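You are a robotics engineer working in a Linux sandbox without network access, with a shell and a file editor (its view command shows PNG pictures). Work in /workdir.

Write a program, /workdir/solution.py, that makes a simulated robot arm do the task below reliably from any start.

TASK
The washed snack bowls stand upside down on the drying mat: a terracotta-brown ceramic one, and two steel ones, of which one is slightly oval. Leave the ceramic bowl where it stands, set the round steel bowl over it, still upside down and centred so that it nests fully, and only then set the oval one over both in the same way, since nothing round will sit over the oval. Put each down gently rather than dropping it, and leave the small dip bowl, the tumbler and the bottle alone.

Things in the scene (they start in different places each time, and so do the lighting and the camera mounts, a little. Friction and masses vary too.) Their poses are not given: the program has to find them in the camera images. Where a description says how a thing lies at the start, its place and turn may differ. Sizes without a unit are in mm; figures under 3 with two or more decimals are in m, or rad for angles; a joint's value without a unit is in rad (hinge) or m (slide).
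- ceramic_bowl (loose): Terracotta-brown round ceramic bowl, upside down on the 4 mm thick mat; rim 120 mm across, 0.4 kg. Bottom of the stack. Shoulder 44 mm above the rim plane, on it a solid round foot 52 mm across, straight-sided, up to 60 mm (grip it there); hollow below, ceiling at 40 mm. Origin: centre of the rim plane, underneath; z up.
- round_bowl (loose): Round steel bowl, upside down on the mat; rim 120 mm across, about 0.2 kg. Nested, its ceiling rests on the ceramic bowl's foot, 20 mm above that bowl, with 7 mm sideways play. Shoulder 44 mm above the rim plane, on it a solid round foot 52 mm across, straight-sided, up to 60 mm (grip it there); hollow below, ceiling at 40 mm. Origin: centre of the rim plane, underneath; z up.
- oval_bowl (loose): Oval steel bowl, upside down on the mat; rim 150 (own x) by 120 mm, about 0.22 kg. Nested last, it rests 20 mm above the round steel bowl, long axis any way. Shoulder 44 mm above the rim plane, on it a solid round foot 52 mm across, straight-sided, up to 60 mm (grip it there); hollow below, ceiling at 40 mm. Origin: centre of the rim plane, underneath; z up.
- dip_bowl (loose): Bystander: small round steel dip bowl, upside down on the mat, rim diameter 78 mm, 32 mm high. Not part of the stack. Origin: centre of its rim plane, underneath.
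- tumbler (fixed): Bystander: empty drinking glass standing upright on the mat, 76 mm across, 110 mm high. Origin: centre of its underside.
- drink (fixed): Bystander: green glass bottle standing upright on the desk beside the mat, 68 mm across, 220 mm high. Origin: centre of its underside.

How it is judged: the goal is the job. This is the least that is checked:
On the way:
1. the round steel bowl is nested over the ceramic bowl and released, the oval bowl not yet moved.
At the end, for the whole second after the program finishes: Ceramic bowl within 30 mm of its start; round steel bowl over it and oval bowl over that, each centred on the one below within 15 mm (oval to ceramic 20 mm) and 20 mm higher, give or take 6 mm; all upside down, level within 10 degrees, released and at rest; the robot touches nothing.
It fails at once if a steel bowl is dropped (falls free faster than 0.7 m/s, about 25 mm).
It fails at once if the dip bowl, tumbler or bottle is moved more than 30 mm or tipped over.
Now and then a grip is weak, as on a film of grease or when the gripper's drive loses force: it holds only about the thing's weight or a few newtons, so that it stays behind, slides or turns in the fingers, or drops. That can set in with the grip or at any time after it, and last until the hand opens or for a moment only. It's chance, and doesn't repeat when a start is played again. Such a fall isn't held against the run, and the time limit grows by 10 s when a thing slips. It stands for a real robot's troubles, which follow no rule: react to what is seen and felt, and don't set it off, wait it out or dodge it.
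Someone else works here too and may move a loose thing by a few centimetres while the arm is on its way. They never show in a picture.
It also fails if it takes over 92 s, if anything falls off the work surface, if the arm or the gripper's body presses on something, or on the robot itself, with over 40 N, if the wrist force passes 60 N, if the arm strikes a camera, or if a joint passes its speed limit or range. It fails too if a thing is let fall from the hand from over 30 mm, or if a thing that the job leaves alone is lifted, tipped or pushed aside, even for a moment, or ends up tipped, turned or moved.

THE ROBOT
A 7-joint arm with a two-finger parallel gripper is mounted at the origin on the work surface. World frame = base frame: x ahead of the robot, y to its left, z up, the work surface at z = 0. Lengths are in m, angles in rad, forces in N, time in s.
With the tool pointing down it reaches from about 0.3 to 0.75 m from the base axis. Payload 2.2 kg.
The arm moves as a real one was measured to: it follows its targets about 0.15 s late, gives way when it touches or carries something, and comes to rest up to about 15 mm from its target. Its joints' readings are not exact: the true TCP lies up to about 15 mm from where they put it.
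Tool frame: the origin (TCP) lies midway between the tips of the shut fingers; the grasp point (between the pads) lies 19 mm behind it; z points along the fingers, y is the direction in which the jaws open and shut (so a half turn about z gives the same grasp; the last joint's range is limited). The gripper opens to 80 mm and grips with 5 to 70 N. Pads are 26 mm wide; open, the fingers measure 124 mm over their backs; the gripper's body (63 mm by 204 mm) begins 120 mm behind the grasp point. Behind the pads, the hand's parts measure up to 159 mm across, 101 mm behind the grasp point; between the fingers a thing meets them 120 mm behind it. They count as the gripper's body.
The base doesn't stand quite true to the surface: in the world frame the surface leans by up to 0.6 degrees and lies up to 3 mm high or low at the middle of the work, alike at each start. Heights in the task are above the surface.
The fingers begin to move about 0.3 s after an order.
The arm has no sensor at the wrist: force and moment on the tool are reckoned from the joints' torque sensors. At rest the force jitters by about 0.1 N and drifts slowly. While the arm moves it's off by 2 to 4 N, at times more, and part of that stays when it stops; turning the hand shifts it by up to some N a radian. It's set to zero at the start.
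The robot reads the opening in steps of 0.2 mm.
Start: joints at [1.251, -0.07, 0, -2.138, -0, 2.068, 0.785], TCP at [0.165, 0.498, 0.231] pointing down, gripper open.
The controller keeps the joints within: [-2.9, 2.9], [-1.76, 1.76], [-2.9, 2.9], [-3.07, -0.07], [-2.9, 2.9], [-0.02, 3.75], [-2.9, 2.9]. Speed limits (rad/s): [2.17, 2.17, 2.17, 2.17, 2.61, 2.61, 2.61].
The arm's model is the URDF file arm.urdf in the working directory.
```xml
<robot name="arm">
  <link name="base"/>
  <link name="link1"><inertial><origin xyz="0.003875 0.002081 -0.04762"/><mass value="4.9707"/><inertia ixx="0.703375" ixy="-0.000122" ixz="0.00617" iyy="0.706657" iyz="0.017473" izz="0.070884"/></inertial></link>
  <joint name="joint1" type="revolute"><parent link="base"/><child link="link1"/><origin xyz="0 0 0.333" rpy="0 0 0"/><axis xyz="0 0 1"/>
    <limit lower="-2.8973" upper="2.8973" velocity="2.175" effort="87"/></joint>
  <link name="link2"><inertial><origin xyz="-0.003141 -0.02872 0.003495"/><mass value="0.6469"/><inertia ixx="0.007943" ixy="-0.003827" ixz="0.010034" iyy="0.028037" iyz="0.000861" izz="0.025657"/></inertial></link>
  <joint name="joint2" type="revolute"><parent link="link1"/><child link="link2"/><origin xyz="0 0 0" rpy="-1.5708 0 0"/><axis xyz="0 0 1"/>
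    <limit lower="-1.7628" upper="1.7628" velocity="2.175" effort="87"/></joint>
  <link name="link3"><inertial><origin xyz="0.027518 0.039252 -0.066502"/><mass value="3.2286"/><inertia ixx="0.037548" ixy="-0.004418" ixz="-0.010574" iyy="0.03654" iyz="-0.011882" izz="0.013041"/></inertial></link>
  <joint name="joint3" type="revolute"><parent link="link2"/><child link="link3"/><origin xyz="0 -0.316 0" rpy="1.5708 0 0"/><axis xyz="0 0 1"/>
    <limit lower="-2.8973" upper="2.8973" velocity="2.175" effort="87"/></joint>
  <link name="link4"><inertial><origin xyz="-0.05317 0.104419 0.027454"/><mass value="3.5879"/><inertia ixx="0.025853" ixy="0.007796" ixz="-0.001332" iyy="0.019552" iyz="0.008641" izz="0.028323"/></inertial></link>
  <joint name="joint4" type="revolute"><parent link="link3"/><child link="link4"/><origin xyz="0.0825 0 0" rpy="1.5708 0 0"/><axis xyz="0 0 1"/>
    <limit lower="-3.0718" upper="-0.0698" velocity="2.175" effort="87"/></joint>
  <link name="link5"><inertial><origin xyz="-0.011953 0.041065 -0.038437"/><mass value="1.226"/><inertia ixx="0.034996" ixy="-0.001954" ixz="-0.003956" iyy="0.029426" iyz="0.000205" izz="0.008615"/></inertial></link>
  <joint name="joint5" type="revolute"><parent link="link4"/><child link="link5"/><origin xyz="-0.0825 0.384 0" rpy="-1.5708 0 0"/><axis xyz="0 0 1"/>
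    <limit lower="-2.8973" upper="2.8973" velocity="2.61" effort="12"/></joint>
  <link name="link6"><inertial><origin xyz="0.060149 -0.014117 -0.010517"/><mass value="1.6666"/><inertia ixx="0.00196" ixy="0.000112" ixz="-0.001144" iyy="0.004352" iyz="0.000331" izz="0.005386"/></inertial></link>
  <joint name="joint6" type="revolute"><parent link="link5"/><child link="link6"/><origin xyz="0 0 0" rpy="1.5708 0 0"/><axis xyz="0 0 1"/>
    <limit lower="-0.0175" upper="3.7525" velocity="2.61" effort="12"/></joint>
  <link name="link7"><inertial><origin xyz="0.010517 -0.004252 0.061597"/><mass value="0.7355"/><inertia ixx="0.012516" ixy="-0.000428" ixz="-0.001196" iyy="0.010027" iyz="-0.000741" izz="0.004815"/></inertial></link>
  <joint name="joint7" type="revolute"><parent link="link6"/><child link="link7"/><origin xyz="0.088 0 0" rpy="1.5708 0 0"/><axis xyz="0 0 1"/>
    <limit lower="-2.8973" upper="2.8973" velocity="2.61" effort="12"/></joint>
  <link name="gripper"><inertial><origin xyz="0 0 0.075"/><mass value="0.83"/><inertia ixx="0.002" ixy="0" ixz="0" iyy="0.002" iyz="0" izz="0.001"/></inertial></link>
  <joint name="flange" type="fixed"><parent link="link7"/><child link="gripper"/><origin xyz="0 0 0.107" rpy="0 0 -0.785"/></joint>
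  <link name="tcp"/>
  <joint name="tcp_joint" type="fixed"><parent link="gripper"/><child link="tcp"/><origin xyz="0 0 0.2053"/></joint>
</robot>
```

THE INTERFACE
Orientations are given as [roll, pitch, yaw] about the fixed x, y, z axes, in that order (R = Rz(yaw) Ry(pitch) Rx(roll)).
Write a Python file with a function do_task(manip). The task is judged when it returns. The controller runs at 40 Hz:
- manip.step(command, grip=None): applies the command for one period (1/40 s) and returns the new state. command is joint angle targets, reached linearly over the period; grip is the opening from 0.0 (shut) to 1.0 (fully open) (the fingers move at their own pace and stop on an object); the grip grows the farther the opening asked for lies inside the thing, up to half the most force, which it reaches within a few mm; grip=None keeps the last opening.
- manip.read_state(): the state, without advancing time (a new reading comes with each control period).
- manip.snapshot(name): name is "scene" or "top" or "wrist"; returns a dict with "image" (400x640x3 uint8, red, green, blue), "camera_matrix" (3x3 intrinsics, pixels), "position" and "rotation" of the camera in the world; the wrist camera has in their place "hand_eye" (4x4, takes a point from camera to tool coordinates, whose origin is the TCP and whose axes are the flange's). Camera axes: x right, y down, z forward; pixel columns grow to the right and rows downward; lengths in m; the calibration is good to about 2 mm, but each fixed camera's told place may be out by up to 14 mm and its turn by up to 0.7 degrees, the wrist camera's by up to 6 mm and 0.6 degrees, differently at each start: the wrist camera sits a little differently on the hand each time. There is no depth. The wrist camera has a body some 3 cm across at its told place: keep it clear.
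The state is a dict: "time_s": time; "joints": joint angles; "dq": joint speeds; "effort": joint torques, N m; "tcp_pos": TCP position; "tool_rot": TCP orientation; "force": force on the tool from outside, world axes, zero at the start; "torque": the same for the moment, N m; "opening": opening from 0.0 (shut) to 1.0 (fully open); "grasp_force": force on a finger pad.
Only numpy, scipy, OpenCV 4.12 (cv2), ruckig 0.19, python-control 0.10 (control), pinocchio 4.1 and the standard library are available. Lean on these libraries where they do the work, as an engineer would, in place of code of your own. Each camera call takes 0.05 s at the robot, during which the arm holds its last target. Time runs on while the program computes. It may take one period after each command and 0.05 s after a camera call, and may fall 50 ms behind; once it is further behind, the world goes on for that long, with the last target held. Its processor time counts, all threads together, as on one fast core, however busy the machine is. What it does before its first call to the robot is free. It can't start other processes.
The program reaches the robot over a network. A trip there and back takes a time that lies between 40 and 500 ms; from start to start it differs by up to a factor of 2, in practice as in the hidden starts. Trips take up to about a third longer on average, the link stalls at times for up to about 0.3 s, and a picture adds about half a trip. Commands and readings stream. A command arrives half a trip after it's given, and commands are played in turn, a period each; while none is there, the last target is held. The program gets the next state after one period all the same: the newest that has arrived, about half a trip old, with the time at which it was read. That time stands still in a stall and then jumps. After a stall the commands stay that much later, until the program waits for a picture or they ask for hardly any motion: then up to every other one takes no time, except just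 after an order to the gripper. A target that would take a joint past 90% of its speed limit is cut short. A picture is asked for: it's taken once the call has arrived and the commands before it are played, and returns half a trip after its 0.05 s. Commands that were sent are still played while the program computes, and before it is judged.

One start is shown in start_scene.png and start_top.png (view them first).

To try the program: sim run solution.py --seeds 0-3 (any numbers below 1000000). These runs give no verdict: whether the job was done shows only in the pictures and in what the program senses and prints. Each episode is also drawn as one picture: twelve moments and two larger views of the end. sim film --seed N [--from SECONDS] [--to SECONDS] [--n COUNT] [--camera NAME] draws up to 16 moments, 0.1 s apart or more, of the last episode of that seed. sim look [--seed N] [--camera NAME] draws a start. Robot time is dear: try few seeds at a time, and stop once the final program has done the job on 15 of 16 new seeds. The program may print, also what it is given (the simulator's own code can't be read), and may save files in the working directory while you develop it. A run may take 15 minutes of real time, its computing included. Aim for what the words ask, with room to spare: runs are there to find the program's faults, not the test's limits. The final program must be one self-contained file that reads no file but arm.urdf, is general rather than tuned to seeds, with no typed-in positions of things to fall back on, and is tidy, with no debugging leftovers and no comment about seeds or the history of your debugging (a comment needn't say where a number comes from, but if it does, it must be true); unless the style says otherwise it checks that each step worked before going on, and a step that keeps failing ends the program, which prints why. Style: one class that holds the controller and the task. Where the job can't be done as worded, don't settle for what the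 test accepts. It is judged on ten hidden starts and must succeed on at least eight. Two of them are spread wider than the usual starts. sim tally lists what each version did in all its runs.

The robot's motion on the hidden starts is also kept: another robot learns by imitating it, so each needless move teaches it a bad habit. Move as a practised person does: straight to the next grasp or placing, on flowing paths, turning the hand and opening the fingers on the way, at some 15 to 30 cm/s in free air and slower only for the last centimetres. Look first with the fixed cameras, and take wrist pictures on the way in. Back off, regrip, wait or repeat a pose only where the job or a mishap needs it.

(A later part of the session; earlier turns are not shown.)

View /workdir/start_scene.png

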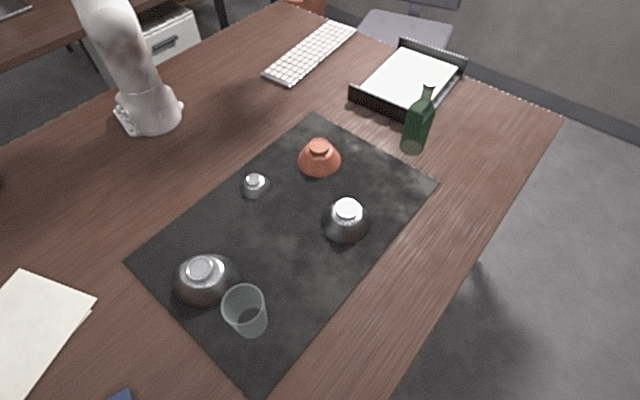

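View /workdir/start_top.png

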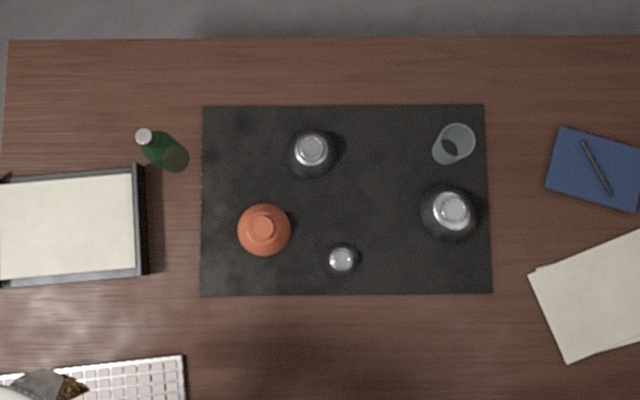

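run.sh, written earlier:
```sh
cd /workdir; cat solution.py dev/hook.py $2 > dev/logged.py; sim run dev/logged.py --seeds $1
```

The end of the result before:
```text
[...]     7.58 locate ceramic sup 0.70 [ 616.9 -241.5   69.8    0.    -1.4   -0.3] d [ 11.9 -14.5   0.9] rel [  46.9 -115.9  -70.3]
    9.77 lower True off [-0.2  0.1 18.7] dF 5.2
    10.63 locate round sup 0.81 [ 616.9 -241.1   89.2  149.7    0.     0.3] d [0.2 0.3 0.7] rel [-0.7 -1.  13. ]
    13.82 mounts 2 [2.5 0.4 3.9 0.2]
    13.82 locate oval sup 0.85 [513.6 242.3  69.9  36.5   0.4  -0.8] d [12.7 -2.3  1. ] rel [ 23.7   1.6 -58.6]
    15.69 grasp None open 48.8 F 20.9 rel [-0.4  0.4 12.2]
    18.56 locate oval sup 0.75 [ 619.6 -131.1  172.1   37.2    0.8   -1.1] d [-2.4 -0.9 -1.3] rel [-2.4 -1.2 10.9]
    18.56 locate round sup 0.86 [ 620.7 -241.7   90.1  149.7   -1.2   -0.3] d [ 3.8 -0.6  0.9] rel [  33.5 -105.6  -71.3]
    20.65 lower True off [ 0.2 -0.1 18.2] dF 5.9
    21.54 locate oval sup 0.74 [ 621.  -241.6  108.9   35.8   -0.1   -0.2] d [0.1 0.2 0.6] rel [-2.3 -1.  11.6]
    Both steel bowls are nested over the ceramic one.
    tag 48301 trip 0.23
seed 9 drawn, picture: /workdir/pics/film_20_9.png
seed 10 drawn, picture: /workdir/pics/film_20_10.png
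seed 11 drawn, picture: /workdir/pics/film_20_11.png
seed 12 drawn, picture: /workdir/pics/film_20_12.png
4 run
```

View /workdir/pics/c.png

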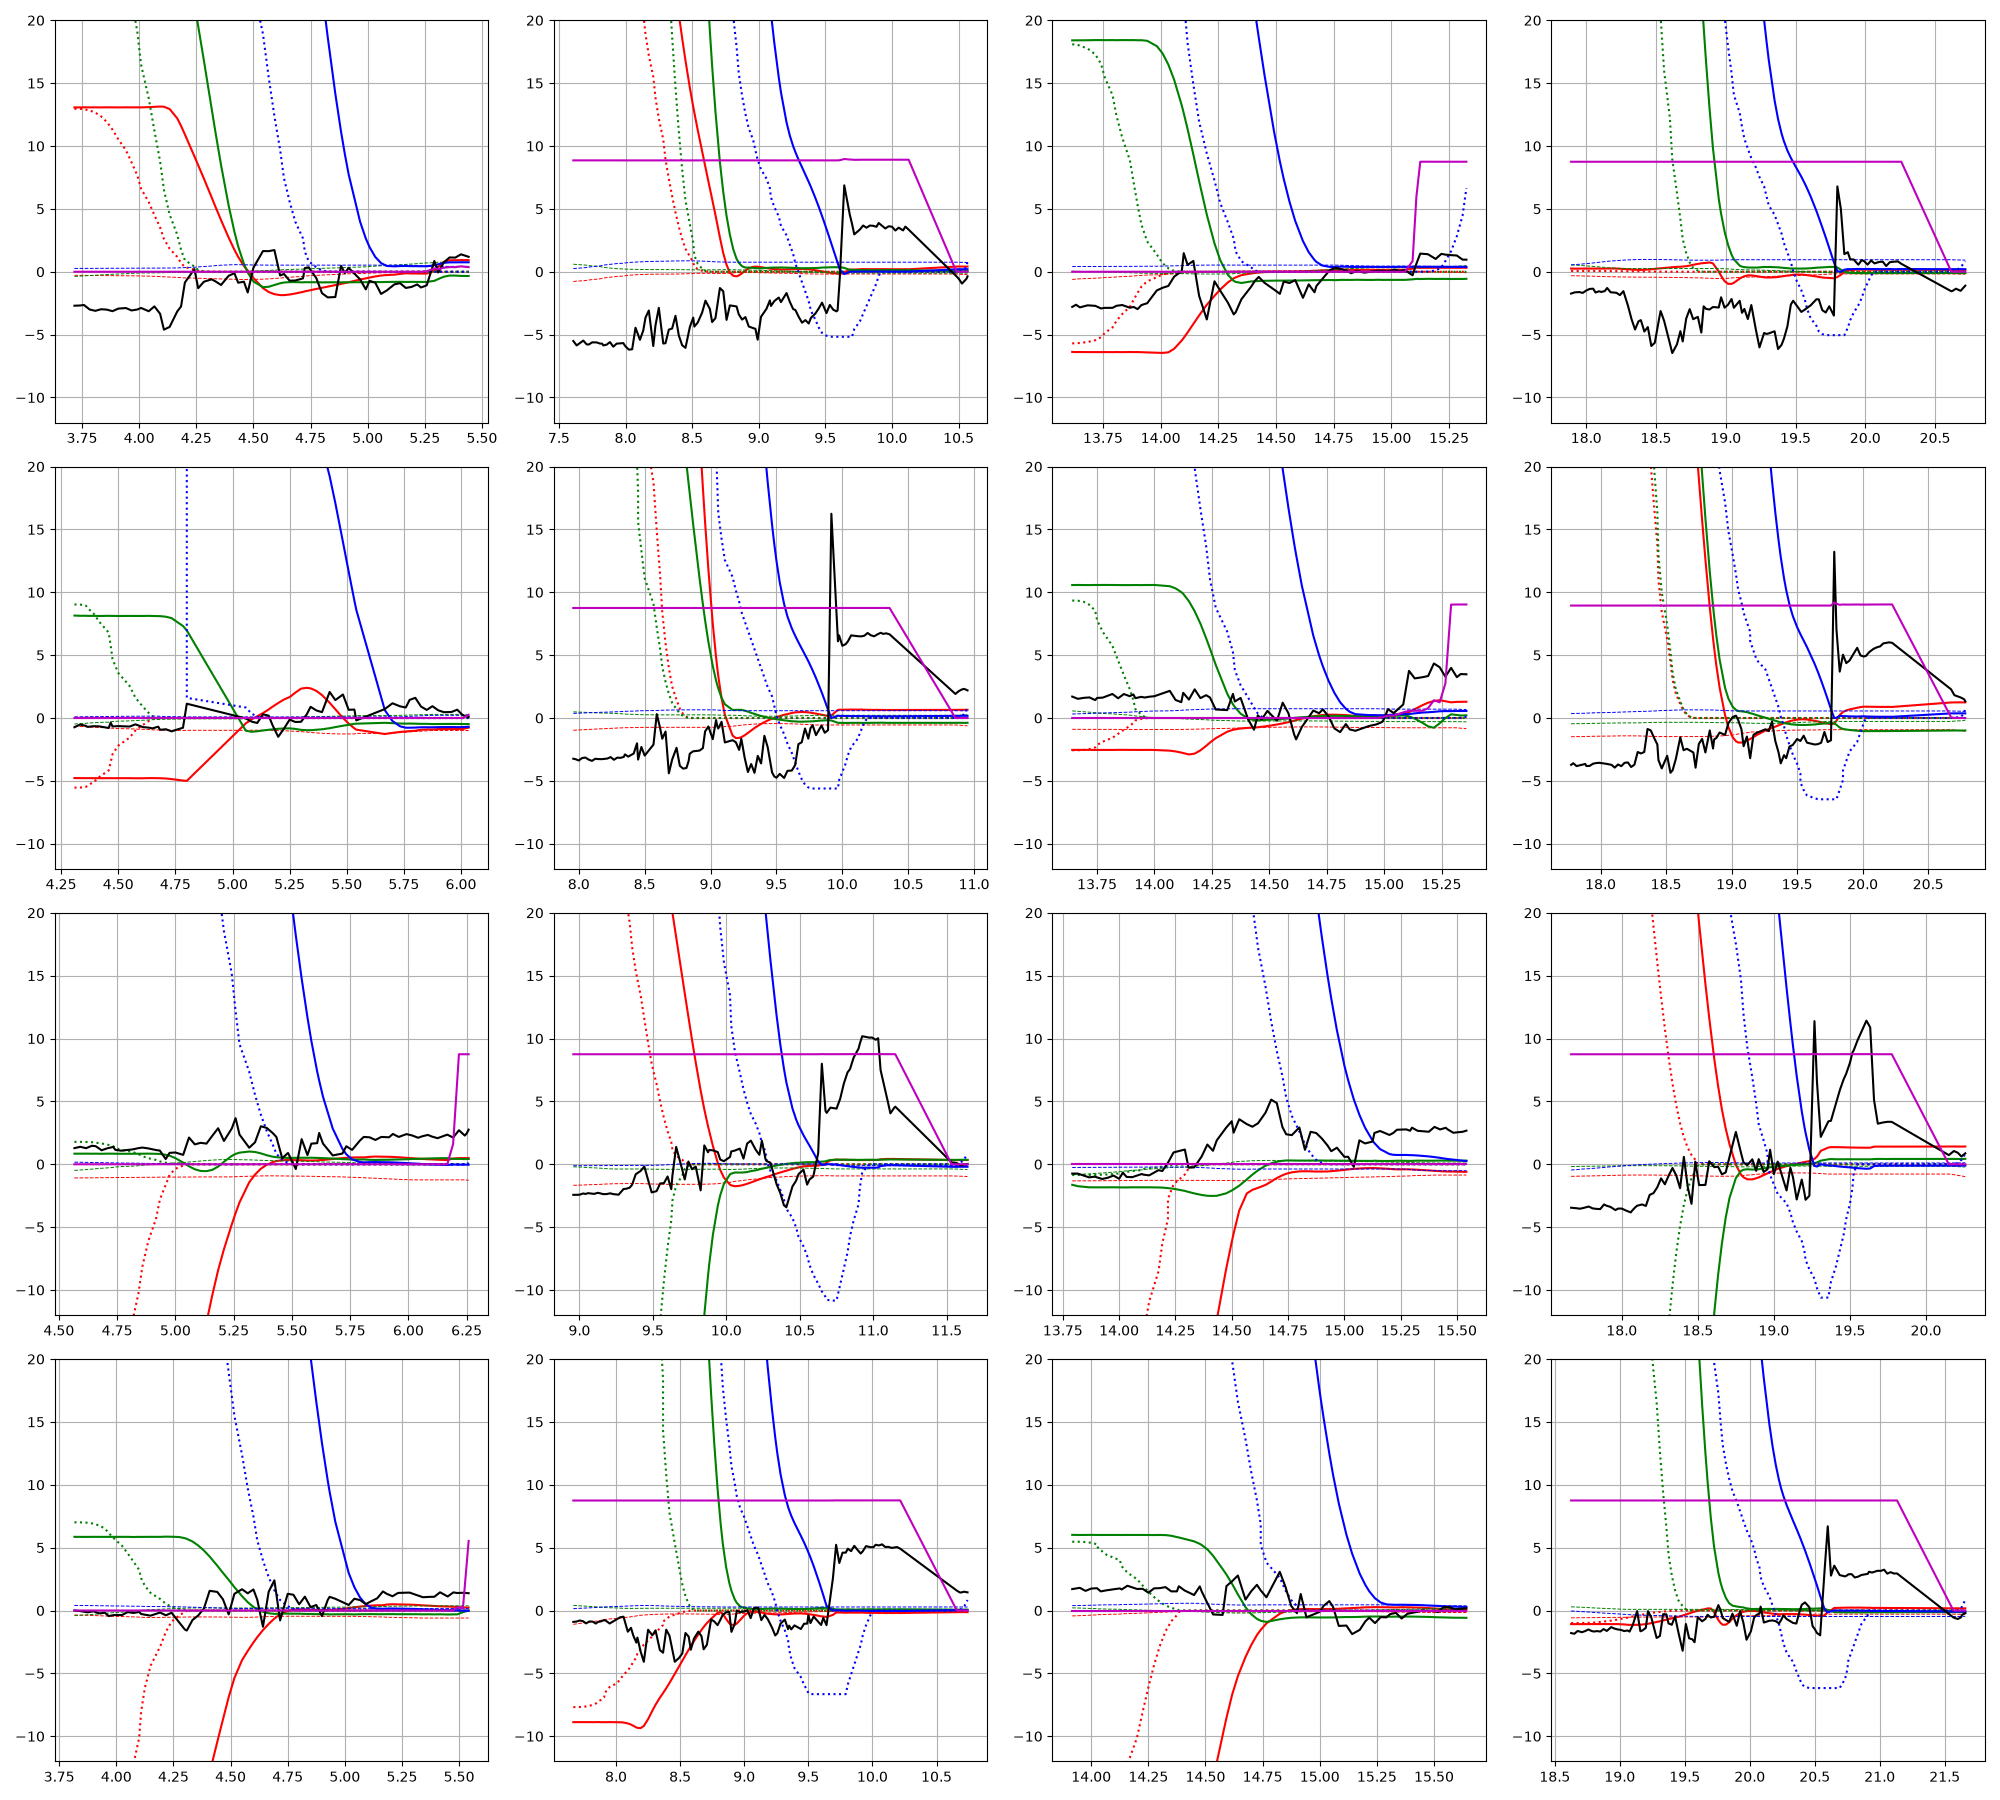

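```bash
cd /workdir; export OPENBLAS_NUM_THREADS=1; cat > dev/cal.py <<'E'
import sys,glob;sys.path.insert(0,'dev')
from off import *
from scipy.optimize import least_squares
O=[];TOP=[]
for r,f in enumerate(sorted(glob.glob('data/r*.pkl'))):
    log,pics,loc=pickle.load(open(f,'rb'));b=BowlStacker(Fake(pics[0]));b.survey();top=dict(b.bowls)
    cams={l[0]:l for l in loc};P={'round':loc[0][6],'ceramic':loc[2][6],'oval':loc[4][6],'round2':loc[3][6]}
    for i,ns in((1,'round ceramic oval'),(2,'ceramic oval'),(3,'round2 oval'),(4,'oval round2'),(5,'round2')):
        v=b.view(pics[i]['wrist'],cams[i][1]);v.clear=np.float32(cams[i][2]);v.grain*=v.clear[...,None];b.state=pics[i]['state']
        for n in ns.split():
            sh=b.bowl_shape(n.strip('2'));px=b.trace(v,sh,P[n])[0]
            if b.sample(v.clear,px[None]).mean()<.6:continue
            p,s=b.search(v,sh,[P[n]],.02,(-.008,0,.008))
            if s>.65:O.append((r,n,np.array(b.state['joints']),np.linalg.inv(b.hand())@b.frame(p),top.get(n)))
print(len(O));pickle.dump(O,open('data/obs.pkl','wb'))
def world(x,o):
    pin.framesForwardKinematics(b.model,b.data,o[2]+x[:7]);return b.data.oMf[b.tcp].homogeneous@FLIP@o[3]
def parts(x,O):
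    W=[world(x,o) for o in O];G={}
    for o,w in zip(O,W):G.setdefault(o[:2],[]).append(w[:3,3])
    return (np.vstack([np.array(g)-np.mean(g,0) for g in G.values() if len(g)>1]).ravel()*1e3,
     np.hstack([w[:2,2]+x[7:9] for w in W])*57.3,np.array([w[2,3]-.064-.02*(o[1]=='round2')-x[9]-(w[:2,3]-[.55,0])@x[7:9] for o,w in zip(O,W)])*1e3,
     np.hstack([w[:2,3]-o[4][:2] for o,w in zip(O,W) if o[4] is not None])*1e3)
def res(x,O):return np.r_[np.hstack([p/s for p,s in zip(parts(x,O),(1,.6,1.5,12))]),x/np.r_[[.02]*7,.007,.007,.002]]
rms=lambda x,O:[round(float(np.sqrt(np.mean(p**2))),2) for p in parts(x,O)]
print('before',rms(np.zeros(10),O))
for S in(O,[o for o in O if o[0]%2],[o for o in O if o[0]%2==0]):
    x=least_squares(res,np.zeros(10),args=(S,),loss='soft_l1',x_scale=.01).x;print(x*1e3,rms(x,O))
log,pics,loc=pickle.load(open('data/r95196.pkl','rb'));l=loc[6];im=cv2.resize(pics[5]['wrist']['image'],None,fx=4,fy=4,interpolation=cv2.INTER_CUBIC);draw(b,im,b.view(pics[5]['wrist'],l[1]),b.bowl_shape('round'),l[6],k=4);cv2.imwrite('pics/a.png',im[100:1000,500:1500,::-1])
E
python3 dev/cal.py
```

View /workdir/pics/a.png

```text
70
before [2.22, 1.29, 4.78, 15.01]
[ 0.6 16.4  7.  -2.9 28.6 -4.9 10.9 -9.1  2.4 -6.6] [0.57, 0.64, 1.4, 9.85]
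[ 6.8  3.4  1.6 -8.4 32.2 -7.6 10.5 -4.4  3.4 -2.1] [0.71, 0.64, 1.49, 9.84]
[-5.8 12.1 12.2 -2.8 25.1 -4.6 12.2 -4.   1.6 -3.8] [0.58, 0.65, 1.44, 10.07]
```

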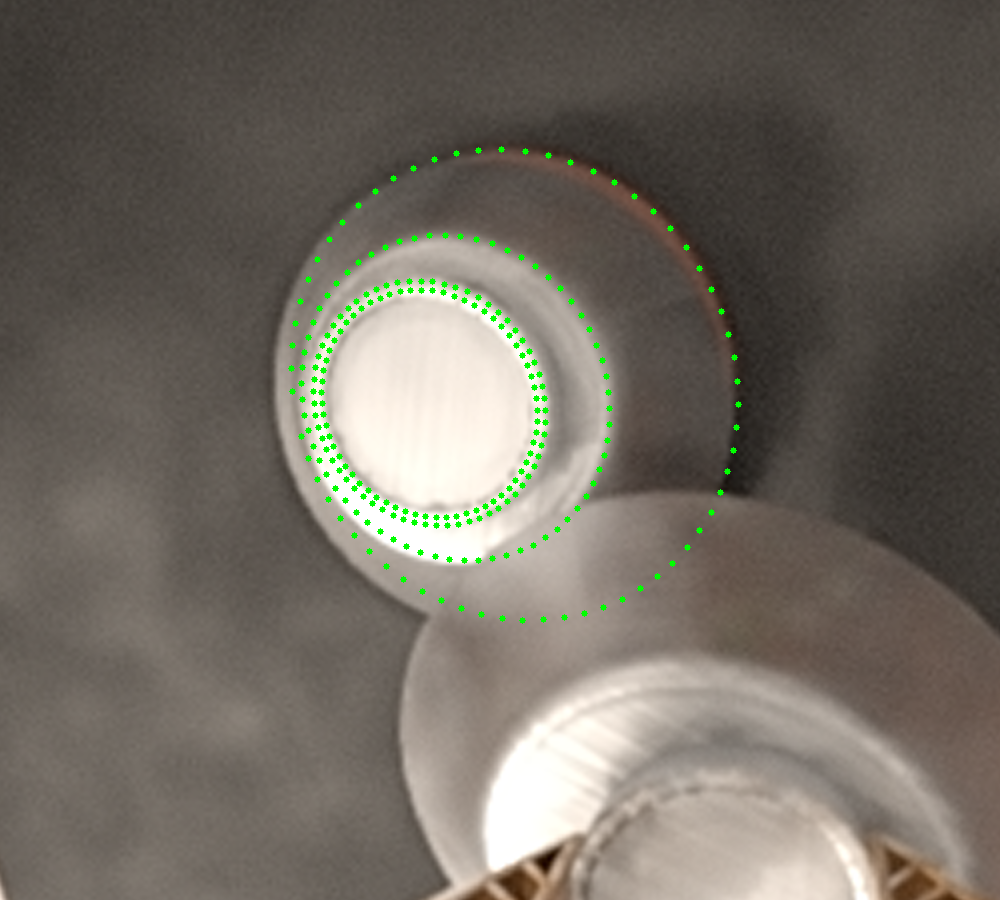

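```bash
cd /workdir; mkdir -p data/old; mv data/r*.pkl data/old; PYTHONPATH=dev python3 - <<'E'
from p import patch
patch([
("MOVING_JOINTS = [0, 1, 3, 4, 5, 6]\n","""MOVING_JOINTS = [0, 1, 3, 4, 5, 6]
# True minus read joint angles, fitted so that wrist pictures from different poses agree.
JOINT_OFFSETS = np.array([0.0005, 0.0078, 0.0069, -0.0056, 0.0286, -0.0061, 0.0113])
"""),
(('        self.state = manip.read_state()','        self.trail ='),'''        self.receive(manip.read_state())
        self.joints = self.state["joints"] + JOINT_OFFSETS
        self.ref = self.pose(self.hand)
'''),
("self.state = self.manip.step(self.command, self.jaws / FULL_OPENING)","self.receive(self.manip.step(self.command - JOINT_OFFSETS, self.jaws / FULL_OPENING))"),
(("    def hand(self)","    def opening"),'''    def receive(self, state):
        """Keep a reading, and the hand's frame that follows from it."""
        self.state = state
        pin.framesForwardKinematics(self.model, self.data, state["joints"] + JOINT_OFFSETS)
        self.hand = self.data.oMf[self.tcp].homogeneous @ FLIP

'''),
("0.65 * lift[2]","max(0.65 * lift[2], 0.01)"),
("guess[3] + turn, guess[4:]]","guess[3] + turn, self.real_tilt(guess)]"),
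(("        return max((self.fit(","    # ------------------------------------------------------------------ outlines"),'''        fits = []
        for _, start in found[:3]:
            # A change of tilt has to earn its place: it can also latch onto a rim underneath.
            for tilt, handicap in ((0.002, 0), (0.04, 0.06)):
                pose, support = self.fit(view, shape, start, [0.02, 0.02, 0.02, 0.5, tilt, tilt])
                fits.append((support - handicap, pose, support))
        return max(fits, key=lambda fitted: fitted[0])[1:]

'''),
])
s=open('solution.py').read().replace('self.hand()','self.hand').replace('self.state = self.manip.read_state()','self.receive(self.manip.read_state())').replace('self.state["tcp_pos"][2]','self.hand[2, 3]').replace('self.state["tcp_pos"]','self.hand[:3, 3]');open('solution.py','w').write(s)
E
sed -i 's/s.hand()/s.hand/g' dev/hook.py
cat > dev/replay.py <<'E'
import sys,glob;sys.path.insert(0,'dev')
from off import *
from multiprocessing import Pool
class B(BowlStacker):
    def search(s,*a):
        r=super().search(*a);s.best=max(s.best,r[1]);return r
def one(f):
    log,pics,loc=pickle.load(open(f,'rb'));m=Fake(pics[0]);b=B(m);out=f[-9:-4];neg=[]
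    for i,cam,clear,n,g,r,p in loc:
        s=pics[i]['state'];b.receive(s);C=np.eye(4)
        if 'old' in f:C=b.hand@np.linalg.inv(pin.SE3(pin.rpy.rpyToMatrix(s['tool_rot']),s['tcp_pos']).homogeneous@FLIP)
        v=b.view(pics[i]['wrist'],C@cam);v.clear=np.float32(clear);v.grain*=v.clear[...,None];g=b.pose(C@b.frame(g));b.best=0;t=time.process_time();q=b.locate(v,n,g,r);t=time.process_time()-t
        out+=' | %s %.2f '%(n[0],b.best)+('NONE' if q is None else 'z%.0f t%.1f'%(q[2]*1e3,np.linalg.norm(q[4:])*57))+' %dms'%(t*1e3)
        if r>.05 and q is not None:
            b.best=0;b.locate(v,'oval' if n!='oval' else 'round',g,r);w=b.best
            b.hide(v,b.bowl_shape(n).points,b.frame(q));b.best=0;b.locate(v,n,g,.16);neg.append('%.2f/%.2f'%(w,b.best))
    return out+'  WRONG/ABSENT '+' '.join(neg)
if __name__=='__main__':print('\n'.join(Pool(4).map(one,sorted(glob.glob(sys.argv[1])))))
E
OPENBLAS_NUM_THREADS=1 python3 dev/replay.py 'data/old/*'
```

```text
/r074 | r 0.79 z61 t0.0 42ms | r 0.69 z142 t0.0 32ms | c 0.80 z64 t0.1 35ms | r 0.74 z81 t0.0 33ms | o 0.87 z61 t0.0 49ms | o 0.64 z166 t0.0 379ms | r 0.82 z82 t0.0 35ms | o 0.70 z102 t0.0 36ms  WRONG/ABSENT 0.54/0.31 0.60/0.18 0.62/0.33 0.60/0.40
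/r229 | r 0.81 z62 t0.1 42ms | r 0.86 z143 t1.9 32ms | c 0.66 z60 t0.0 36ms | r 0.88 z81 t0.0 33ms | o 0.85 z62 t0.1 48ms | o 0.69 z162 t1.5 35ms | r 0.78 z81 t0.0 35ms | o 0.69 z100 t0.0 34ms  WRONG/ABSENT 0.51/0.38 0.55/0.19 0.64/0.44 0.62/0.23
/r303 | r 0.74 z62 t0.0 44ms | r 0.69 z137 t0.0 32ms | c 0.75 z62 t0.1 36ms | r 0.68 z80 t0.0 34ms | o 0.78 z62 t0.0 54ms | o 0.67 z159 t1.2 300ms | r 0.83 z81 t0.0 36ms | o 0.70 z100 t0.0 33ms  WRONG/ABSENT 0.60/0.65 0.60/0.31 0.63/0.28 0.68/0.29
34958 | r 0.72 z60 t0.0 42ms | r 0.67 z145 t0.0 33ms | c 0.82 z63 t0.1 36ms | r 0.70 z79 t0.0 33ms | o 0.89 z58 t0.8 49ms | o 0.73 z165 t0.0 34ms | r 0.85 z81 t0.0 35ms | o 0.71 z100 t0.0 35ms  WRONG/ABSENT 0.58/0.76 0.64/0.53 0.59/0.35 0.70/0.50
48301 | r 0.86 z61 t0.1 37ms | r 0.70 z144 t2.1 32ms | c 0.65 z58 t0.1 205ms | r 0.77 z80 t0.0 33ms | o 0.84 z62 t1.2 49ms | o 0.72 z164 t2.4 34ms | r 0.86 z78 t0.1 36ms | o 0.73 z101 t1.6 35ms  WRONG/ABSENT 0.60/0.34 0.52/0.48 0.58/0.18 0.62/0.45
/r500 | r 0.67 z62 t0.0 35ms | r 0.79 z144 t0.0 34ms | c 0.72 z63 t0.1 38ms | r 0.76 z82 t0.0 32ms | o 0.80 z61 t0.0 45ms | o 0.80 z166 t0.0 34ms | r 0.79 z85 t0.0 35ms | o 0.79 z104 t0.0 35ms  WRONG/ABSENT 0.61/0.75 0.61/0.45 0.62/0.36 0.67/0.25
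/r569 | r 0.85 z62 t0.0 36ms | r 0.73 z144 t0.0 33ms | c 0.72 z61 t0.0 36ms | r 0.79 z79 t0.0 32ms | o 0.85 z63 t0.0 49ms | o 0.66 z166 t0.0 34ms | r 0.89 z82 t0.0 36ms | o 0.74 z101 t0.0 35ms  WRONG/ABSENT 0.59/0.74 0.57/0.41 0.62/0.40 0.70/0.45
65136 | r 0.82 z57 t0.0 37ms | r 0.87 z140 t0.7 33ms | c 0.68 z58 t0.1 37ms | r 0.93 z77 t0.0 32ms | o 0.77 z60 t0.0 45ms | o 0.73 z159 t0.0 35ms | r 0.89 z79 t0.1 37ms | o 0.72 z99 t0.0 35ms  WRONG/ABSENT 0.53/0.65 0.52/0.30 0.63/0.22 0.69/0.33
/r769 | r 0.91 z61 t0.0 36ms | r 0.80 z140 t0.0 33ms | c 0.61 z62 t0.0 200ms | r 0.83 z83 t0.0 33ms | o 0.82 z62 t0.1 50ms | o 0.72 z167 t1.0 35ms | r 0.85 z80 t0.0 37ms | o 0.72 z100 t0.0 36ms  WRONG/ABSENT 0.61/0.29 0.45/0.56 0.65/0.42 0.66/0.18
/r904 | r 0.76 z61 t0.0 36ms | r 0.85 z147 t0.0 33ms | c 0.74 z63 t0.1 36ms | r 0.87 z81 t0.0 33ms | o 0.85 z59 t0.0 46ms | o 0.81 z162 t0.0 34ms | r 0.91 z81 t0.1 37ms | o 0.89 z99 t0.0 34ms  WRONG/ABSENT 0.51/0.45 0.57/0.26 0.66/0.37 0.65/0.32
95196 | r 0.78 z62 t0.1 37ms | r 0.73 z146 t0.0 32ms | c 0.77 z63 t0.0 36ms | r 0.77 z83 t0.0 33ms | o 0.86 z61 t0.1 50ms | o 0.66 z167 t0.0 34ms | r 0.72 z83 t0.1 36ms | o 0.72 z102 t0.0 35ms  WRONG/ABSENT 0.55/0.40 0.61/0.43 0.61/0.26 0.64/0.34
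/r997 | r 0.84 z63 t0.0 35ms | r 0.75 z144 t0.0 33ms | c 0.78 z63 t0.1 37ms | r 0.71 z83 t0.0 33ms | o 0.80 z61 t0.0 51ms | o 0.64 z165 t0.0 384ms | r 0.79 z84 t0.1 35ms | o 0.69 z104 t0.0 35ms  WRONG/ABSENT 0.52/0.50 0.67/0.48 0.63/0.31 0.64/0.35
```

```bash
cd /workdir; PYTHONPATH=dev python3 - <<'E'
from p import patch
patch([
(("    def locate(","    def find_feet"),'''    def locate(self, view, name, guess, reach):
        """A bowl's pose within `reach` of a guess, or None."""
        best, most = None, MIN_SUPPORT
        for pose, support in self.candidates(view, name, guess, reach):
            if support > most and self.is_bowl(view, name, pose, support):
                best, most = pose, support
            if most > GOOD_SUPPORT:
                break
        return best

    def candidates(self, view, name, guess, reach):
        """Fits of a bowl: first lying as expected, then leaning, under anything like a foot."""
        shape, yaws = self.bowl_shape(name), guess[3] + TURNS[name]
        starts = [np.r_[guess[:3], yaw, self.real_tilt(guess)] for yaw in yaws]
        yield self.search(view, shape, starts, reach, (-0.012, 0, 0.012))
        tilts = [tilt * self.heading(way)[:2] for tilt, count in ((0, 1), (.17, 8), (.34, 12), (.52, 16))
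                 for way in np.arange(count) * 2 * np.pi / count]
        for foot in self.find_feet(view, guess, reach):
            starts = [np.r_[foot, yaw, tilt] for yaw, tilt in product(yaws, tilts)]
            yield self.search(view, shape, starts, 0.004, (-0.01, 0, 0.01))

    def is_bowl(self, view, name, pose, support):
        """Whether a fit has this bowl's colour, and the other steel shape fits no better."""
        foot = self.grid(pose[:3], 0.012, 0.004, [0])
        red, green, _ = np.median(self.sample(view.image, self.project(view, foot[None]))[0], axis=0)
        if (red > 1.2 * green) != (name == "ceramic"):
            return False
        if name == "ceramic":
            return True
        rival = "oval" if name == "round" else "round"
        starts = [np.r_[pose[:3], yaw, pose[4:]] for yaw in TURNS[rival]]
        return self.search(view, self.bowl_shape(rival), starts, 0, [0])[1] < support + 0.03

'''),
("MIN_SUPPORT = 0.55\n","MIN_SUPPORT, GOOD_SUPPORT = 0.52, 0.66  # share of a fitted outline that lies on edges\n"),
("TUMBLER = (",'TURNS = {"ceramic": np.zeros(1), "round": np.zeros(1), "oval": np.arange(-3, 4) * np.pi / 7}\nTUMBLER = ('),
])
E
cat > dev/rad.py <<'E'
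import sys,glob;sys.path.insert(0,'dev')
from off import *
np.set_printoptions(precision=2)
R={};C={}
for f in sorted(glob.glob('data/old/*')):
    log,pics,loc=pickle.load(open(f,'rb'));b=BowlStacker(Fake(pics[0]))
    for k,(i,cam,clear,n,g,r,p) in enumerate(loc):
        v=b.view(pics[i]['wrist'],cam);sh=b.bowl_shape(n);px,no,bare=b.trace(v,sh,p);bare&=b.sample(np.float32(clear),px[None])[0]>.99;m,s=b.find_edges(v,px,no,sh.kinds,2.5)
        R.setdefault((k,n),[]).append([[np.median(m[j][(bare&(s>2.5))[j]]),((s>2.5)&(abs(m)<1))[j][bare[j]].mean()] for j in np.arange(256).reshape(4,64)])
        c=np.median(b.sample(v.image,b.project(v,b.grid(p[:3],.012,.004,[0])[None]))[0],0);C.setdefault(n,[]).append([c[0]/c[1],c[0]/c[2]])
for k,r in R.items():print(k,np.nanmean(r,0).T.ravel())
for k,c in C.items():print(k,np.min(c,0),np.max(c,0))
E
python3 dev/rad.py 2>/dev/null
```

```text
(0, 'round') [ 0.04 -0.62 -0.07  0.    0.75  0.6   0.68  0.67]
(1, 'round') [ 0.01 -0.05  0.1  -0.04  0.79  0.48  0.61  0.86]
(2, 'ceramic') [-0.02  1.11  0.31  0.03  0.99  0.28  0.78  0.81]
(3, 'round') [ 0.02  0.05  0.12 -0.1   0.8   0.53  0.66  0.83]
(4, 'oval') [ 0.06 -0.5  -0.29  0.02  0.8   0.64  0.71  0.64]
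(5, 'oval') [ 0.06 -0.06 -0.28  0.04  0.78  0.42  0.5   0.8 ]
(6, 'round') [ 0.   -0.2  -0.02  0.02  0.79  0.52  0.82  0.82]
(7, 'oval') [ 0.11 -0.02 -0.09  0.    0.73  0.48  0.56  0.82]
round [1. 1.] [1.07 1.15]
ceramic [1.32 1.63] [1.54 1.99]
oval [1. 1.] [1.08 1.15]
```

```bash
cd /workdir; PYTHONPATH=dev python3 - <<'E'
from p import patch
patch([("        return pose, on_edge.sum() / max((bare & ~glare).sum(), 0.4 * len(bare))","        return pose, shape.weights @ on_edge / max(shape.weights @ (bare & ~glare), 0.4 * shape.weights.sum())")])
E
OPENBLAS_NUM_THREADS=1 python3 dev/replay.py 'data/old/*'
cat > dev/drop.py <<'E'

# fault injection: the fingers loosen for a moment once WHEN(controller) is true
_step=_M.step
def _faulty(s,q,g):
    s.k=getattr(s,'k',0);s.n=getattr(s,'n',0)
    if s.k<len(WHEN) and s.n<=0 and s.b.holding and WHEN[s.k](s.b):s.k+=1;s.n=10;s.b.say('INJECT')
    if s.n>0:s.n-=1;g=.67
    return _step(s,q,g)
_M.step=_faulty
def _d(b,n='ceramic'):return np.linalg.norm((b.ref-b.bowls[n])[:2])
def _ov(b):return b.nested('round','ceramic')
E
echo "WHEN=[lambda b:True, lambda b:_ov(b) and _d(b)<.27]" > dev/w.py; sh dev/run.sh 13 "dev/drop.py dev/w.py"
```

```text
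/r074 | r 0.79 z61 t0.0 81ms | r 0.79 z142 t0.0 66ms | c 0.90 z64 t0.1 37ms | r 0.82 z81 t0.0 68ms | o 0.88 z61 t0.0 58ms | o 0.75 z166 t0.0 47ms | r 0.87 z82 t0.0 69ms | o 0.83 z102 t0.0 46ms  WRONG/ABSENT 0.65/0.40 0.61/0.19 0.59/0.32 0.87/0.39
/r229 | r 0.83 z62 t0.1 80ms | r 0.92 z143 t1.9 66ms | c 0.79 z60 t0.0 37ms | r 0.90 z81 t0.0 67ms | o 0.87 z62 t0.1 59ms | o 0.76 z162 t1.5 45ms | r 0.84 z81 t0.0 70ms | o 0.75 z100 t0.0 48ms  WRONG/ABSENT 0.79/0.39 0.56/0.19 0.66/0.39 0.84/0.23
/r303 | r 0.75 z62 t0.0 78ms | r 0.74 z137 t0.0 66ms | c 0.84 z62 t0.1 36ms | r 0.70 z80 t0.0 65ms | o 0.78 z62 t0.0 56ms | o 0.73 z159 t0.0 46ms | r 0.89 z81 t0.0 68ms | o 0.71 z100 t0.0 47ms  WRONG/ABSENT 0.75/0.80 0.70/0.32 0.78/0.26 0.88/0.31
34958 | r 0.75 z60 t0.0 78ms | r 0.65 z145 t0.0 227ms | c 0.90 z63 t0.1 36ms | r 0.78 z81 t1.1 64ms | o 0.89 z58 t0.8 55ms | o 0.74 z165 t0.0 45ms | r 0.91 z81 t0.0 68ms | o 0.72 z102 t0.0 47ms  WRONG/ABSENT 0.75/0.85 0.67/0.50 0.87/0.34 0.90/0.55
48301 | r 0.85 z61 t0.1 70ms | r 0.74 z144 t2.1 66ms | c 0.75 z58 t0.1 38ms | r 0.79 z80 t0.0 64ms | o 0.90 z62 t1.2 56ms | o 0.77 z164 t2.4 45ms | r 0.92 z78 t0.1 65ms | o 0.77 z101 t1.6 47ms  WRONG/ABSENT 0.90/0.35 0.54/0.46 0.90/0.21 0.89/0.49
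/r500 | r 0.71 z62 t0.0 71ms | r 0.80 z144 t0.0 64ms | c 0.82 z63 t0.1 35ms | r 0.80 z82 t0.0 64ms | o 0.83 z61 t0.0 57ms | o 0.87 z166 t0.0 44ms | r 0.84 z85 t0.0 69ms | o 0.79 z104 t0.0 47ms  WRONG/ABSENT 0.71/0.85 0.64/0.43 0.81/0.35 0.84/0.26
/r569 | r 0.87 z62 t0.0 72ms | r 0.75 z144 t0.0 64ms | c 0.84 z61 t0.0 35ms | r 0.83 z79 t0.0 65ms | o 0.84 z63 t0.0 60ms | o 0.77 z166 t0.0 43ms | r 0.94 z82 t0.0 67ms | o 0.78 z101 t0.0 45ms  WRONG/ABSENT 0.84/0.86 0.65/0.39 0.82/0.39 0.94/0.42
65136 | r 0.84 z57 t0.0 70ms | r 0.82 z139 t0.0 66ms | c 0.84 z57 t0.8 36ms | r 0.94 z77 t0.0 64ms | o 0.80 z60 t0.0 59ms | o 0.82 z158 t1.1 44ms | r 0.94 z79 t0.1 68ms | o 0.76 z99 t0.0 46ms  WRONG/ABSENT 0.81/0.87 0.54/0.33 0.62/0.24 0.92/0.35
/r769 | r 0.93 z61 t0.0 71ms | r 0.83 z140 t0.0 66ms | c 0.73 z62 t0.0 36ms | r 0.83 z83 t0.0 65ms | o 0.85 z62 t0.1 58ms | o 0.71 z165 t0.0 46ms | r 0.85 z81 t0.0 69ms | o 0.76 z100 t0.0 46ms  WRONG/ABSENT 0.90/0.29 0.46/0.49 0.85/0.41 0.83/0.19
/r904 | r 0.75 z61 t0.0 69ms | r 0.83 z147 t0.0 65ms | c 0.86 z63 t0.1 35ms | r 0.85 z81 t0.0 67ms | o 0.83 z59 t0.0 56ms | o 0.78 z162 t0.0 46ms | r 0.94 z81 t0.1 71ms | o 0.87 z99 t0.0 46ms  WRONG/ABSENT 0.49/0.43 0.56/0.35 0.85/0.35 0.92/0.32
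95196 | r 0.78 z62 t0.1 69ms | r 0.81 z145 t0.0 65ms | c 0.86 z63 t0.0 36ms | r 0.84 z83 t0.0 65ms | o 0.87 z61 t0.1 58ms | o 0.75 z167 t0.0 45ms | r 0.73 z83 t0.0 69ms | o 0.82 z102 t0.0 45ms  WRONG/ABSENT 0.77/0.46 0.64/0.41 0.87/0.27 0.74/0.33
/r997 | r 0.87 z63 t0.0 71ms | r 0.81 z144 t0.0 67ms | c 0.90 z63 t0.1 36ms | r 0.78 z83 t0.0 66ms | o 0.80 z61 t0.0 58ms | o 0.70 z166 t0.0 47ms | r 0.89 z82 t1.0 72ms | o 0.73 z104 t0.0 47ms  WRONG/ABSENT 0.82/0.48 0.69/0.39 0.81/0.33 0.86/0.27
seed 13: ran (32.19 s, 0.82 s of it while the program computed)
  peaks (forces smoothed over 0.04 s; joint_speed as a share of its limit): {'wrist_N': 6.57, 'joint_speed': 0.3}; upsets: ['round_bowl was moved 32 mm at 2.4 s']
  printed:
    3.56 mounts 1 [ 0.4 -3.4  2.1 -0.2]
    3.56 locate round sup 0.77 [ 619.6   65.6   62.4 -161.2    0.     0. ] d [-30.7 -38.2  -1.6] rel [ 12.4 -48.3 -61.6]
    5.61 grasp None open 48.3 F 35.0 rel [ 0.   0.1 11.9]
    5.61 INJECT
    The round bowl slipped from the fingers.
    8.16 mounts 2 [ 0.3 -3.5  2.5 -0.1]
    8.16 locate round sup 0.78 [ 619.7   65.4   61.1 -161.3    0.    -0. ] d [ 0.5  5.9 -1.3] rel [  6.5   3.8 -60.9]
    9.80 grasp None open 48.4 F 35.0 rel [ 0.6 -0.1 12.3]
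    11.61 locate round sup 0.92 [ 592.9  -58.8  145.5 -161.1   -0.     0. ] d [-0.3  0.1 -0.2] rel [ 0.3 -0.2 12.1]
    11.61 locate ceramic sup 0.87 [ 551.4 -179.9   61.5   -0.    -0.1    0.1] d [-17.6 -15.9  -0.9] rel [  50.4 -117.9  -72. ]
    13.73 lower True off [ 0.  -0.4 19. ] dF 5.6
    14.69 locate round sup 0.94 [ 551.8 -180.5   81.1 -161.    -0.     0. ] d [ 0.4 -0.2  0.6] rel [ 0.3 -0.2 12.6]
    17.24 mounts 3 [ 0.3 -3.4  2.2 -0.3]
    17.24 locate oval sup 0.86 [464.1 130.   62.4  90.4   0.    0. ] d [-16.9 -11.2  -0.1] rel [  4.8 -19.6 -60. ]
    19.07 grasp None open 48.4 F 35.3 rel [ 0.2  0.  12.7]
    19.91 INJECT
    The oval bowl slipped from the fingers.
    22.61 locate oval sup 0.82 [507.3 -20.8  62.8  89.2   0.    0. ] d [-15.9  54.6 -38.4] rel [-37.1  31.  -97.5]
    25.04 grasp None open 48.4 F 35.0 rel [ 0.  -1.  13.4]
    26.63 locate oval sup 0.80 [520.9 -75.5 164.8  88.5  -0.    0. ] d [-0.6  1.2 -0.7] rel [-1.2 -0.5 12.7]
    26.63 locate round sup 0.92 [ 552.7 -180.4   81.6 -161.    -0.     0. ] d [0.8 0.  0.4] rel [ 92.5 -57.1 -70.6]
    28.77 lower True off [-0.4 -0.2 19.7] dF 4.0
    29.68 locate oval sup 0.87 [ 553.  -180.8  101.    88.6   -0.     0. ] d [ 0.7 -0.2 -0.2] rel [-1.3 -0.5 12.5]
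    Both steel bowls are nested over the ceramic one.
    tag 16592 trip 0.17
seed 13 drawn, picture: /workdir/pics/film_21_13.png
1 run
```

```bash
cd /workdir; cat > dev/w.py <<'E'
_lower=_B.lower
def _l(s,h,ih,t):
    s.nl=getattr(s,'nl',0)+1
    if s.nl in(1,3):
        d=(t-s.ref)*[1,1,0,0,0,0];n=np.linalg.norm(d);s.follow(s.blend((d*(1-[.085,.06,.04][int(t[0]*1e5+s.nl)%3]/n),.2,0)));s.go=True;s.say('at',_d(s));s.hold(1.5,s.lost);s.go=False;return False
    return _lower(s,h,ih,t)
_B.lower=_l
WHEN=[lambda b:getattr(b,'go',0) and b.nl==1,lambda b:getattr(b,'go',0) and b.nl==3]
E
sh dev/run.sh 14-16 "dev/drop.py dev/w.py" | grep -v mounts
```

```text
seed 14: ran (35.48 s, 1.22 s of it while the program computed)
  peaks (forces smoothed over 0.04 s; joint_speed as a share of its limit): {'wrist_N': 8.34, 'joint_speed': 0.79}
  printed:
    4.08 locate round sup 0.89 [ 576.1 -135.7   61.    75.3    0.4    0.6] d [-3.6 -7.9 -3. ] rel [  1.8   1.9 -62.8]
    5.79 grasp None open 48.4 F 35.0 rel [ 0.5 -0.2 12.1]
    7.46 locate round sup 0.84 [613.2 -93.2 144.6  97.7   0.2   1.2] d [ 0.7 -0.5  0.3] rel [-0.  -0.9 12.4]
    7.46 locate ceramic sup 0.69 [715.1 -66.1  60.3   0.    0.   -0. ] d [-0.9 -7.1 -0.7] rel [  21.7 -103.8  -72.2]
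    8.38 at 0.04000000000000005
    8.38 INJECT
    The round bowl slipped from the fingers.
    10.68 locate round sup 0.87 [691.4 -73.3  81.8  97.6   5.3 -16.5] d [11.6  2.7  1.5] rel [ 15.8 -11.2 -55.1]
    12.80 grasp None open 48.3 F 35.0 rel [ 0.1 -0.3 10.3]
    14.49 locate round sup 0.84 [609.7 -98.5 142.6  97.3   0.    0. ] d [ 0.  -0.9  0.8] rel [-0.8 -0.5 11. ]
    14.49 locate ceramic sup 0.78 [715.1 -65.9  59.7   0.    0.   -0. ] d [ 0.1  0.1 -0.6] rel [ 46.7 -99.8 -72.2]
    16.43 lower True off [-0.4  0.7 21.5] dF 6.1
    17.23 locate round sup 0.86 [715.2 -65.6  80.8  97.3   0.9   0.6] d [ 0.4 -0.4 -0.4] rel [-1.2 -0.7 10.6]
    19.46 locate oval sup 0.89 [565.6 118.3  60.5 129.5   0.4   0.5] d [-0.7 -6.  -0.5] rel [  9.   -4.8 -59.8]
    21.29 grasp None open 48.4 F 35.0 rel [ 0.2  0.6 12.6]
    23.12 locate oval sup 0.82 [646.6  19.6 166.3 129.6   0.7   0.8] d [ 0.4 -1.2  1.5] rel [ 0.3 -0.7 14. ]
    23.12 locate round sup 0.88 [714.5 -65.5  78.1  97.3   0.    0. ] d [-0.7  0.1 -2.7] rel [ 45.1 -99.9 -74.2]
    23.98 at 0.06074574443236836
    23.98 INJECT
    The oval bowl slipped from the fingers.
    26.03 locate oval sup 0.75 [684.1 -28.1  89.6 126.8 -22.5 -19.2] d [ 5.7 -8.7 -8.6] rel [ 16.9 -10.9 -67. ]
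    28.44 grasp None open 48.4 F 35.5 rel [-0.1  0.8 12.3]
    30.23 locate oval sup 0.81 [644.4  19.9 163.1 129.8  -0.   -0. ] d [-0.3 -1.8  1.2] rel [-0.8 -0.9 13.5]
    30.23 locate round sup 0.83 [715.1 -66.   78.   97.4   0.    0. ] d [ 0.6 -0.6 -0.2] rel [  46.4 -101.5  -72. ]
    32.16 lower True off [-0.4  0.5 24.5] dF 4.1
    32.95 locate oval sup 0.80 [714.4 -66.   99.6 127.9   1.    0.4] d [-0.3 -0.4 -2.8] rel [-1.5 -1.2 11. ]
    Both steel bowls are nested over the ceramic one.
    tag 00275 trip 0.17
seed 15: ran (37.91 s, 1.32 s of it while the program computed)
  peaks (forces smoothed over 0.04 s; joint_speed as a share of its limit): {'wrist_N': 8.7, 'joint_speed': 0.71}
  printed:
    4.34 locate round sup 0.89 [ 543.5 -226.6   57.5   47.5   -0.3    0.9] d [-6.  -0.7 -6.5] rel [  4.    2.9 -66.2]
    6.05 grasp None open 48.8 F 25.9 rel [-0.8 -0.2 11.8]
    8.72 locate round sup 0.79 [440.8  60.  143.3  47.6   0.3   1.6] d [1.3 0.1 3.1] rel [ 0.4 -0.7 14.8]
    8.72 locate ceramic sup 0.87 [412.  171.5  62.2   0.    0.6   1.4] d [-10.    2.5   4.7] rel [ 22.5 112.6 -66. ]
    9.62 at 0.05999999999999999
    9.62 INJECT
    The round bowl slipped from the fingers.
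    12.00 locate round sup 0.83 [430.3 109.7  83.4  47.6  30.7  10.1] d [ 1.  -3.8  1.2] rel [  9.4  -2.7 -57.8]
    14.40 grasp None open 48.6 F 35.0 rel [-0.8  0.  13.5]
    16.13 locate round sup 0.75 [443.2  64.8 147.1  47.4   1.2   0.8] d [1.5 0.  0.2] rel [ 0.4 -0.8 13.7]
    16.13 locate ceramic sup 0.89 [411.7 171.   61.4   0.    0.4   1.5] d [-0.2 -0.5 -0.8] rel [ 39.1 103.3 -71.6]
    18.15 lower True off [ 0.   1.  20.4] dF 3.7
    18.95 locate round sup 0.78 [412.2 172.4  81.8  47.4   0.5   0.6] d [ 0.4  0.4 -0.1] rel [ 0.6 -0.7 13.7]
    21.34 locate oval sup 0.91 [543.7 -63.9  59.8 104.9  -0.    0. ] d [-4.2 -0.5  2.3] rel [  7.6   4.1 -57.7]
    22.98 grasp None open 48.8 F 23.6 rel [ 0.1 -0.2 12.1]
    24.94 locate oval sup 0.72 [464.4  76.8 165.1 110.3   0.    0. ] d [-0.6  0.6  0.1] rel [ 0.1  0.6 12.2]
    24.94 locate round sup 0.84 [411.  172.7  81.   47.4   0.3   1.3] d [-1.1  0.3 -0.8] rel [ 36.  104.7 -71.4]
    25.80 at 0.05818195757327697
    25.80 INJECT
    The oval bowl slipped from the fingers.
    28.07 locate oval sup 0.78 [451.5 111.8  90.4 109.6  26.5  22. ] d [ 10.2  -9.7 -10.6] rel [ 10.5 -13.3 -68.7]
    30.63 grasp None open 48.8 F 25.9 rel [-2.2 -0.6 12.3]
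    32.37 locate oval sup 0.71 [471.   78.8 163.5 113.3   1.8   1. ] d [1.6 1.8 0.1] rel [ 0.2 -0.5 12.4]
    32.37 locate round sup 0.89 [411.2 172.9  81.1  47.4   0.3   1.4] d [0.1 0.2 0.1] rel [ 30.1 107.3 -69.7]
    34.43 lower True off [-0.   1.1 19.8] dF 4.8
    35.35 locate oval sup 0.86 [412.3 174.9 101.1 114.5   0.5   1.1] d [1.1 0.9 0.2] rel [ 0.7 -0.3 12.6]
    Both steel bowls are nested over the ceramic one.
    tag 88892 trip 0.20
seed 16: ran (20.37 s, 1.93 s of it while the program computed)
  peaks (forces smoothed over 0.04 s; joint_speed as a share of its limit): {'wrist_N': 3.86, 'joint_speed': 0.51}; upsets: ['round_bowl was moved 20 mm at 2.4 s']
  printed:
    3.62 locate round sup 0.78 [575.4  16.9  62.7 179.4   0.1   0. ] d [32.3 13.  -1.3] rel [-15.1 -23.4 -60.8]
    5.51 grasp None open 48.3 F 35.6 rel [-0.5  0.3 12.1]
    7.22 locate round sup 0.86 [504.4 -55.7 145.9 179.6   0.   -0. ] d [ 0.1  0.8 -0.5] rel [-0.4 -0.5 11.6]
    7.22 locate ceramic sup 0.73 [ 441.4 -118.2   60.1   -0.    -0.    -0. ] d [13.4 15.8 -2.6] rel [ 38.4  79.5 -74.1]
    7.94 at 0.05999999999999999
    7.94 INJECT
    The round bowl slipped from the fingers.
    10.15 locate round sup 0.54 [483.1 -60.6  83.  179.6 -26.1  18. ] d [-2.1 15.7  2.8] rel [ 17.5 -13.7 -54.4]
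    12.69 grasp None open 48.4 F 35.0 rel [-1.1 -0.  12.5]
    14.41 locate round sup 0.87 [507.7 -29.4 143.7 179.7  -0.    3.4] d [ 0.3 -0.4 -0. ] rel [-1.6  0.3 12.5]
    14.41 locate ceramic sup 0.78 None
    15.82 locate round sup 0.87 [522.5  -9.6 169.1 179.7  -0.3   3.5] d [ 0.1  0.3 -0. ] rel [-1.6 -0.1 12.5]
    15.82 locate ceramic sup 0.74 None
    17.23 locate round sup 0.87 [536.1  10.5 194.4 179.7  -0.3   3.5] d [-0.1 -0.   0.1] rel [-1.6 -0.  12.6]
    17.23 locate ceramic sup 0.71 None
    18.62 locate round sup 0.89 [551.7  30.9 218.5 179.7  -0.3   3.6] d [ 0.2 -0.2 -0.4] rel [-1.8  0.1 12.2]
    18.62 locate ceramic sup 0.71 None
    Stopped: the ceramic bowl is not to be seen.
    tag 97804 trip 0.16
seed 14 drawn, picture: /workdir/pics/film_24_14.png
seed 15 drawn, picture: /workdir/pics/film_24_15.png
seed 16 drawn, picture: /workdir/pics/film_24_16.png
3 run
```

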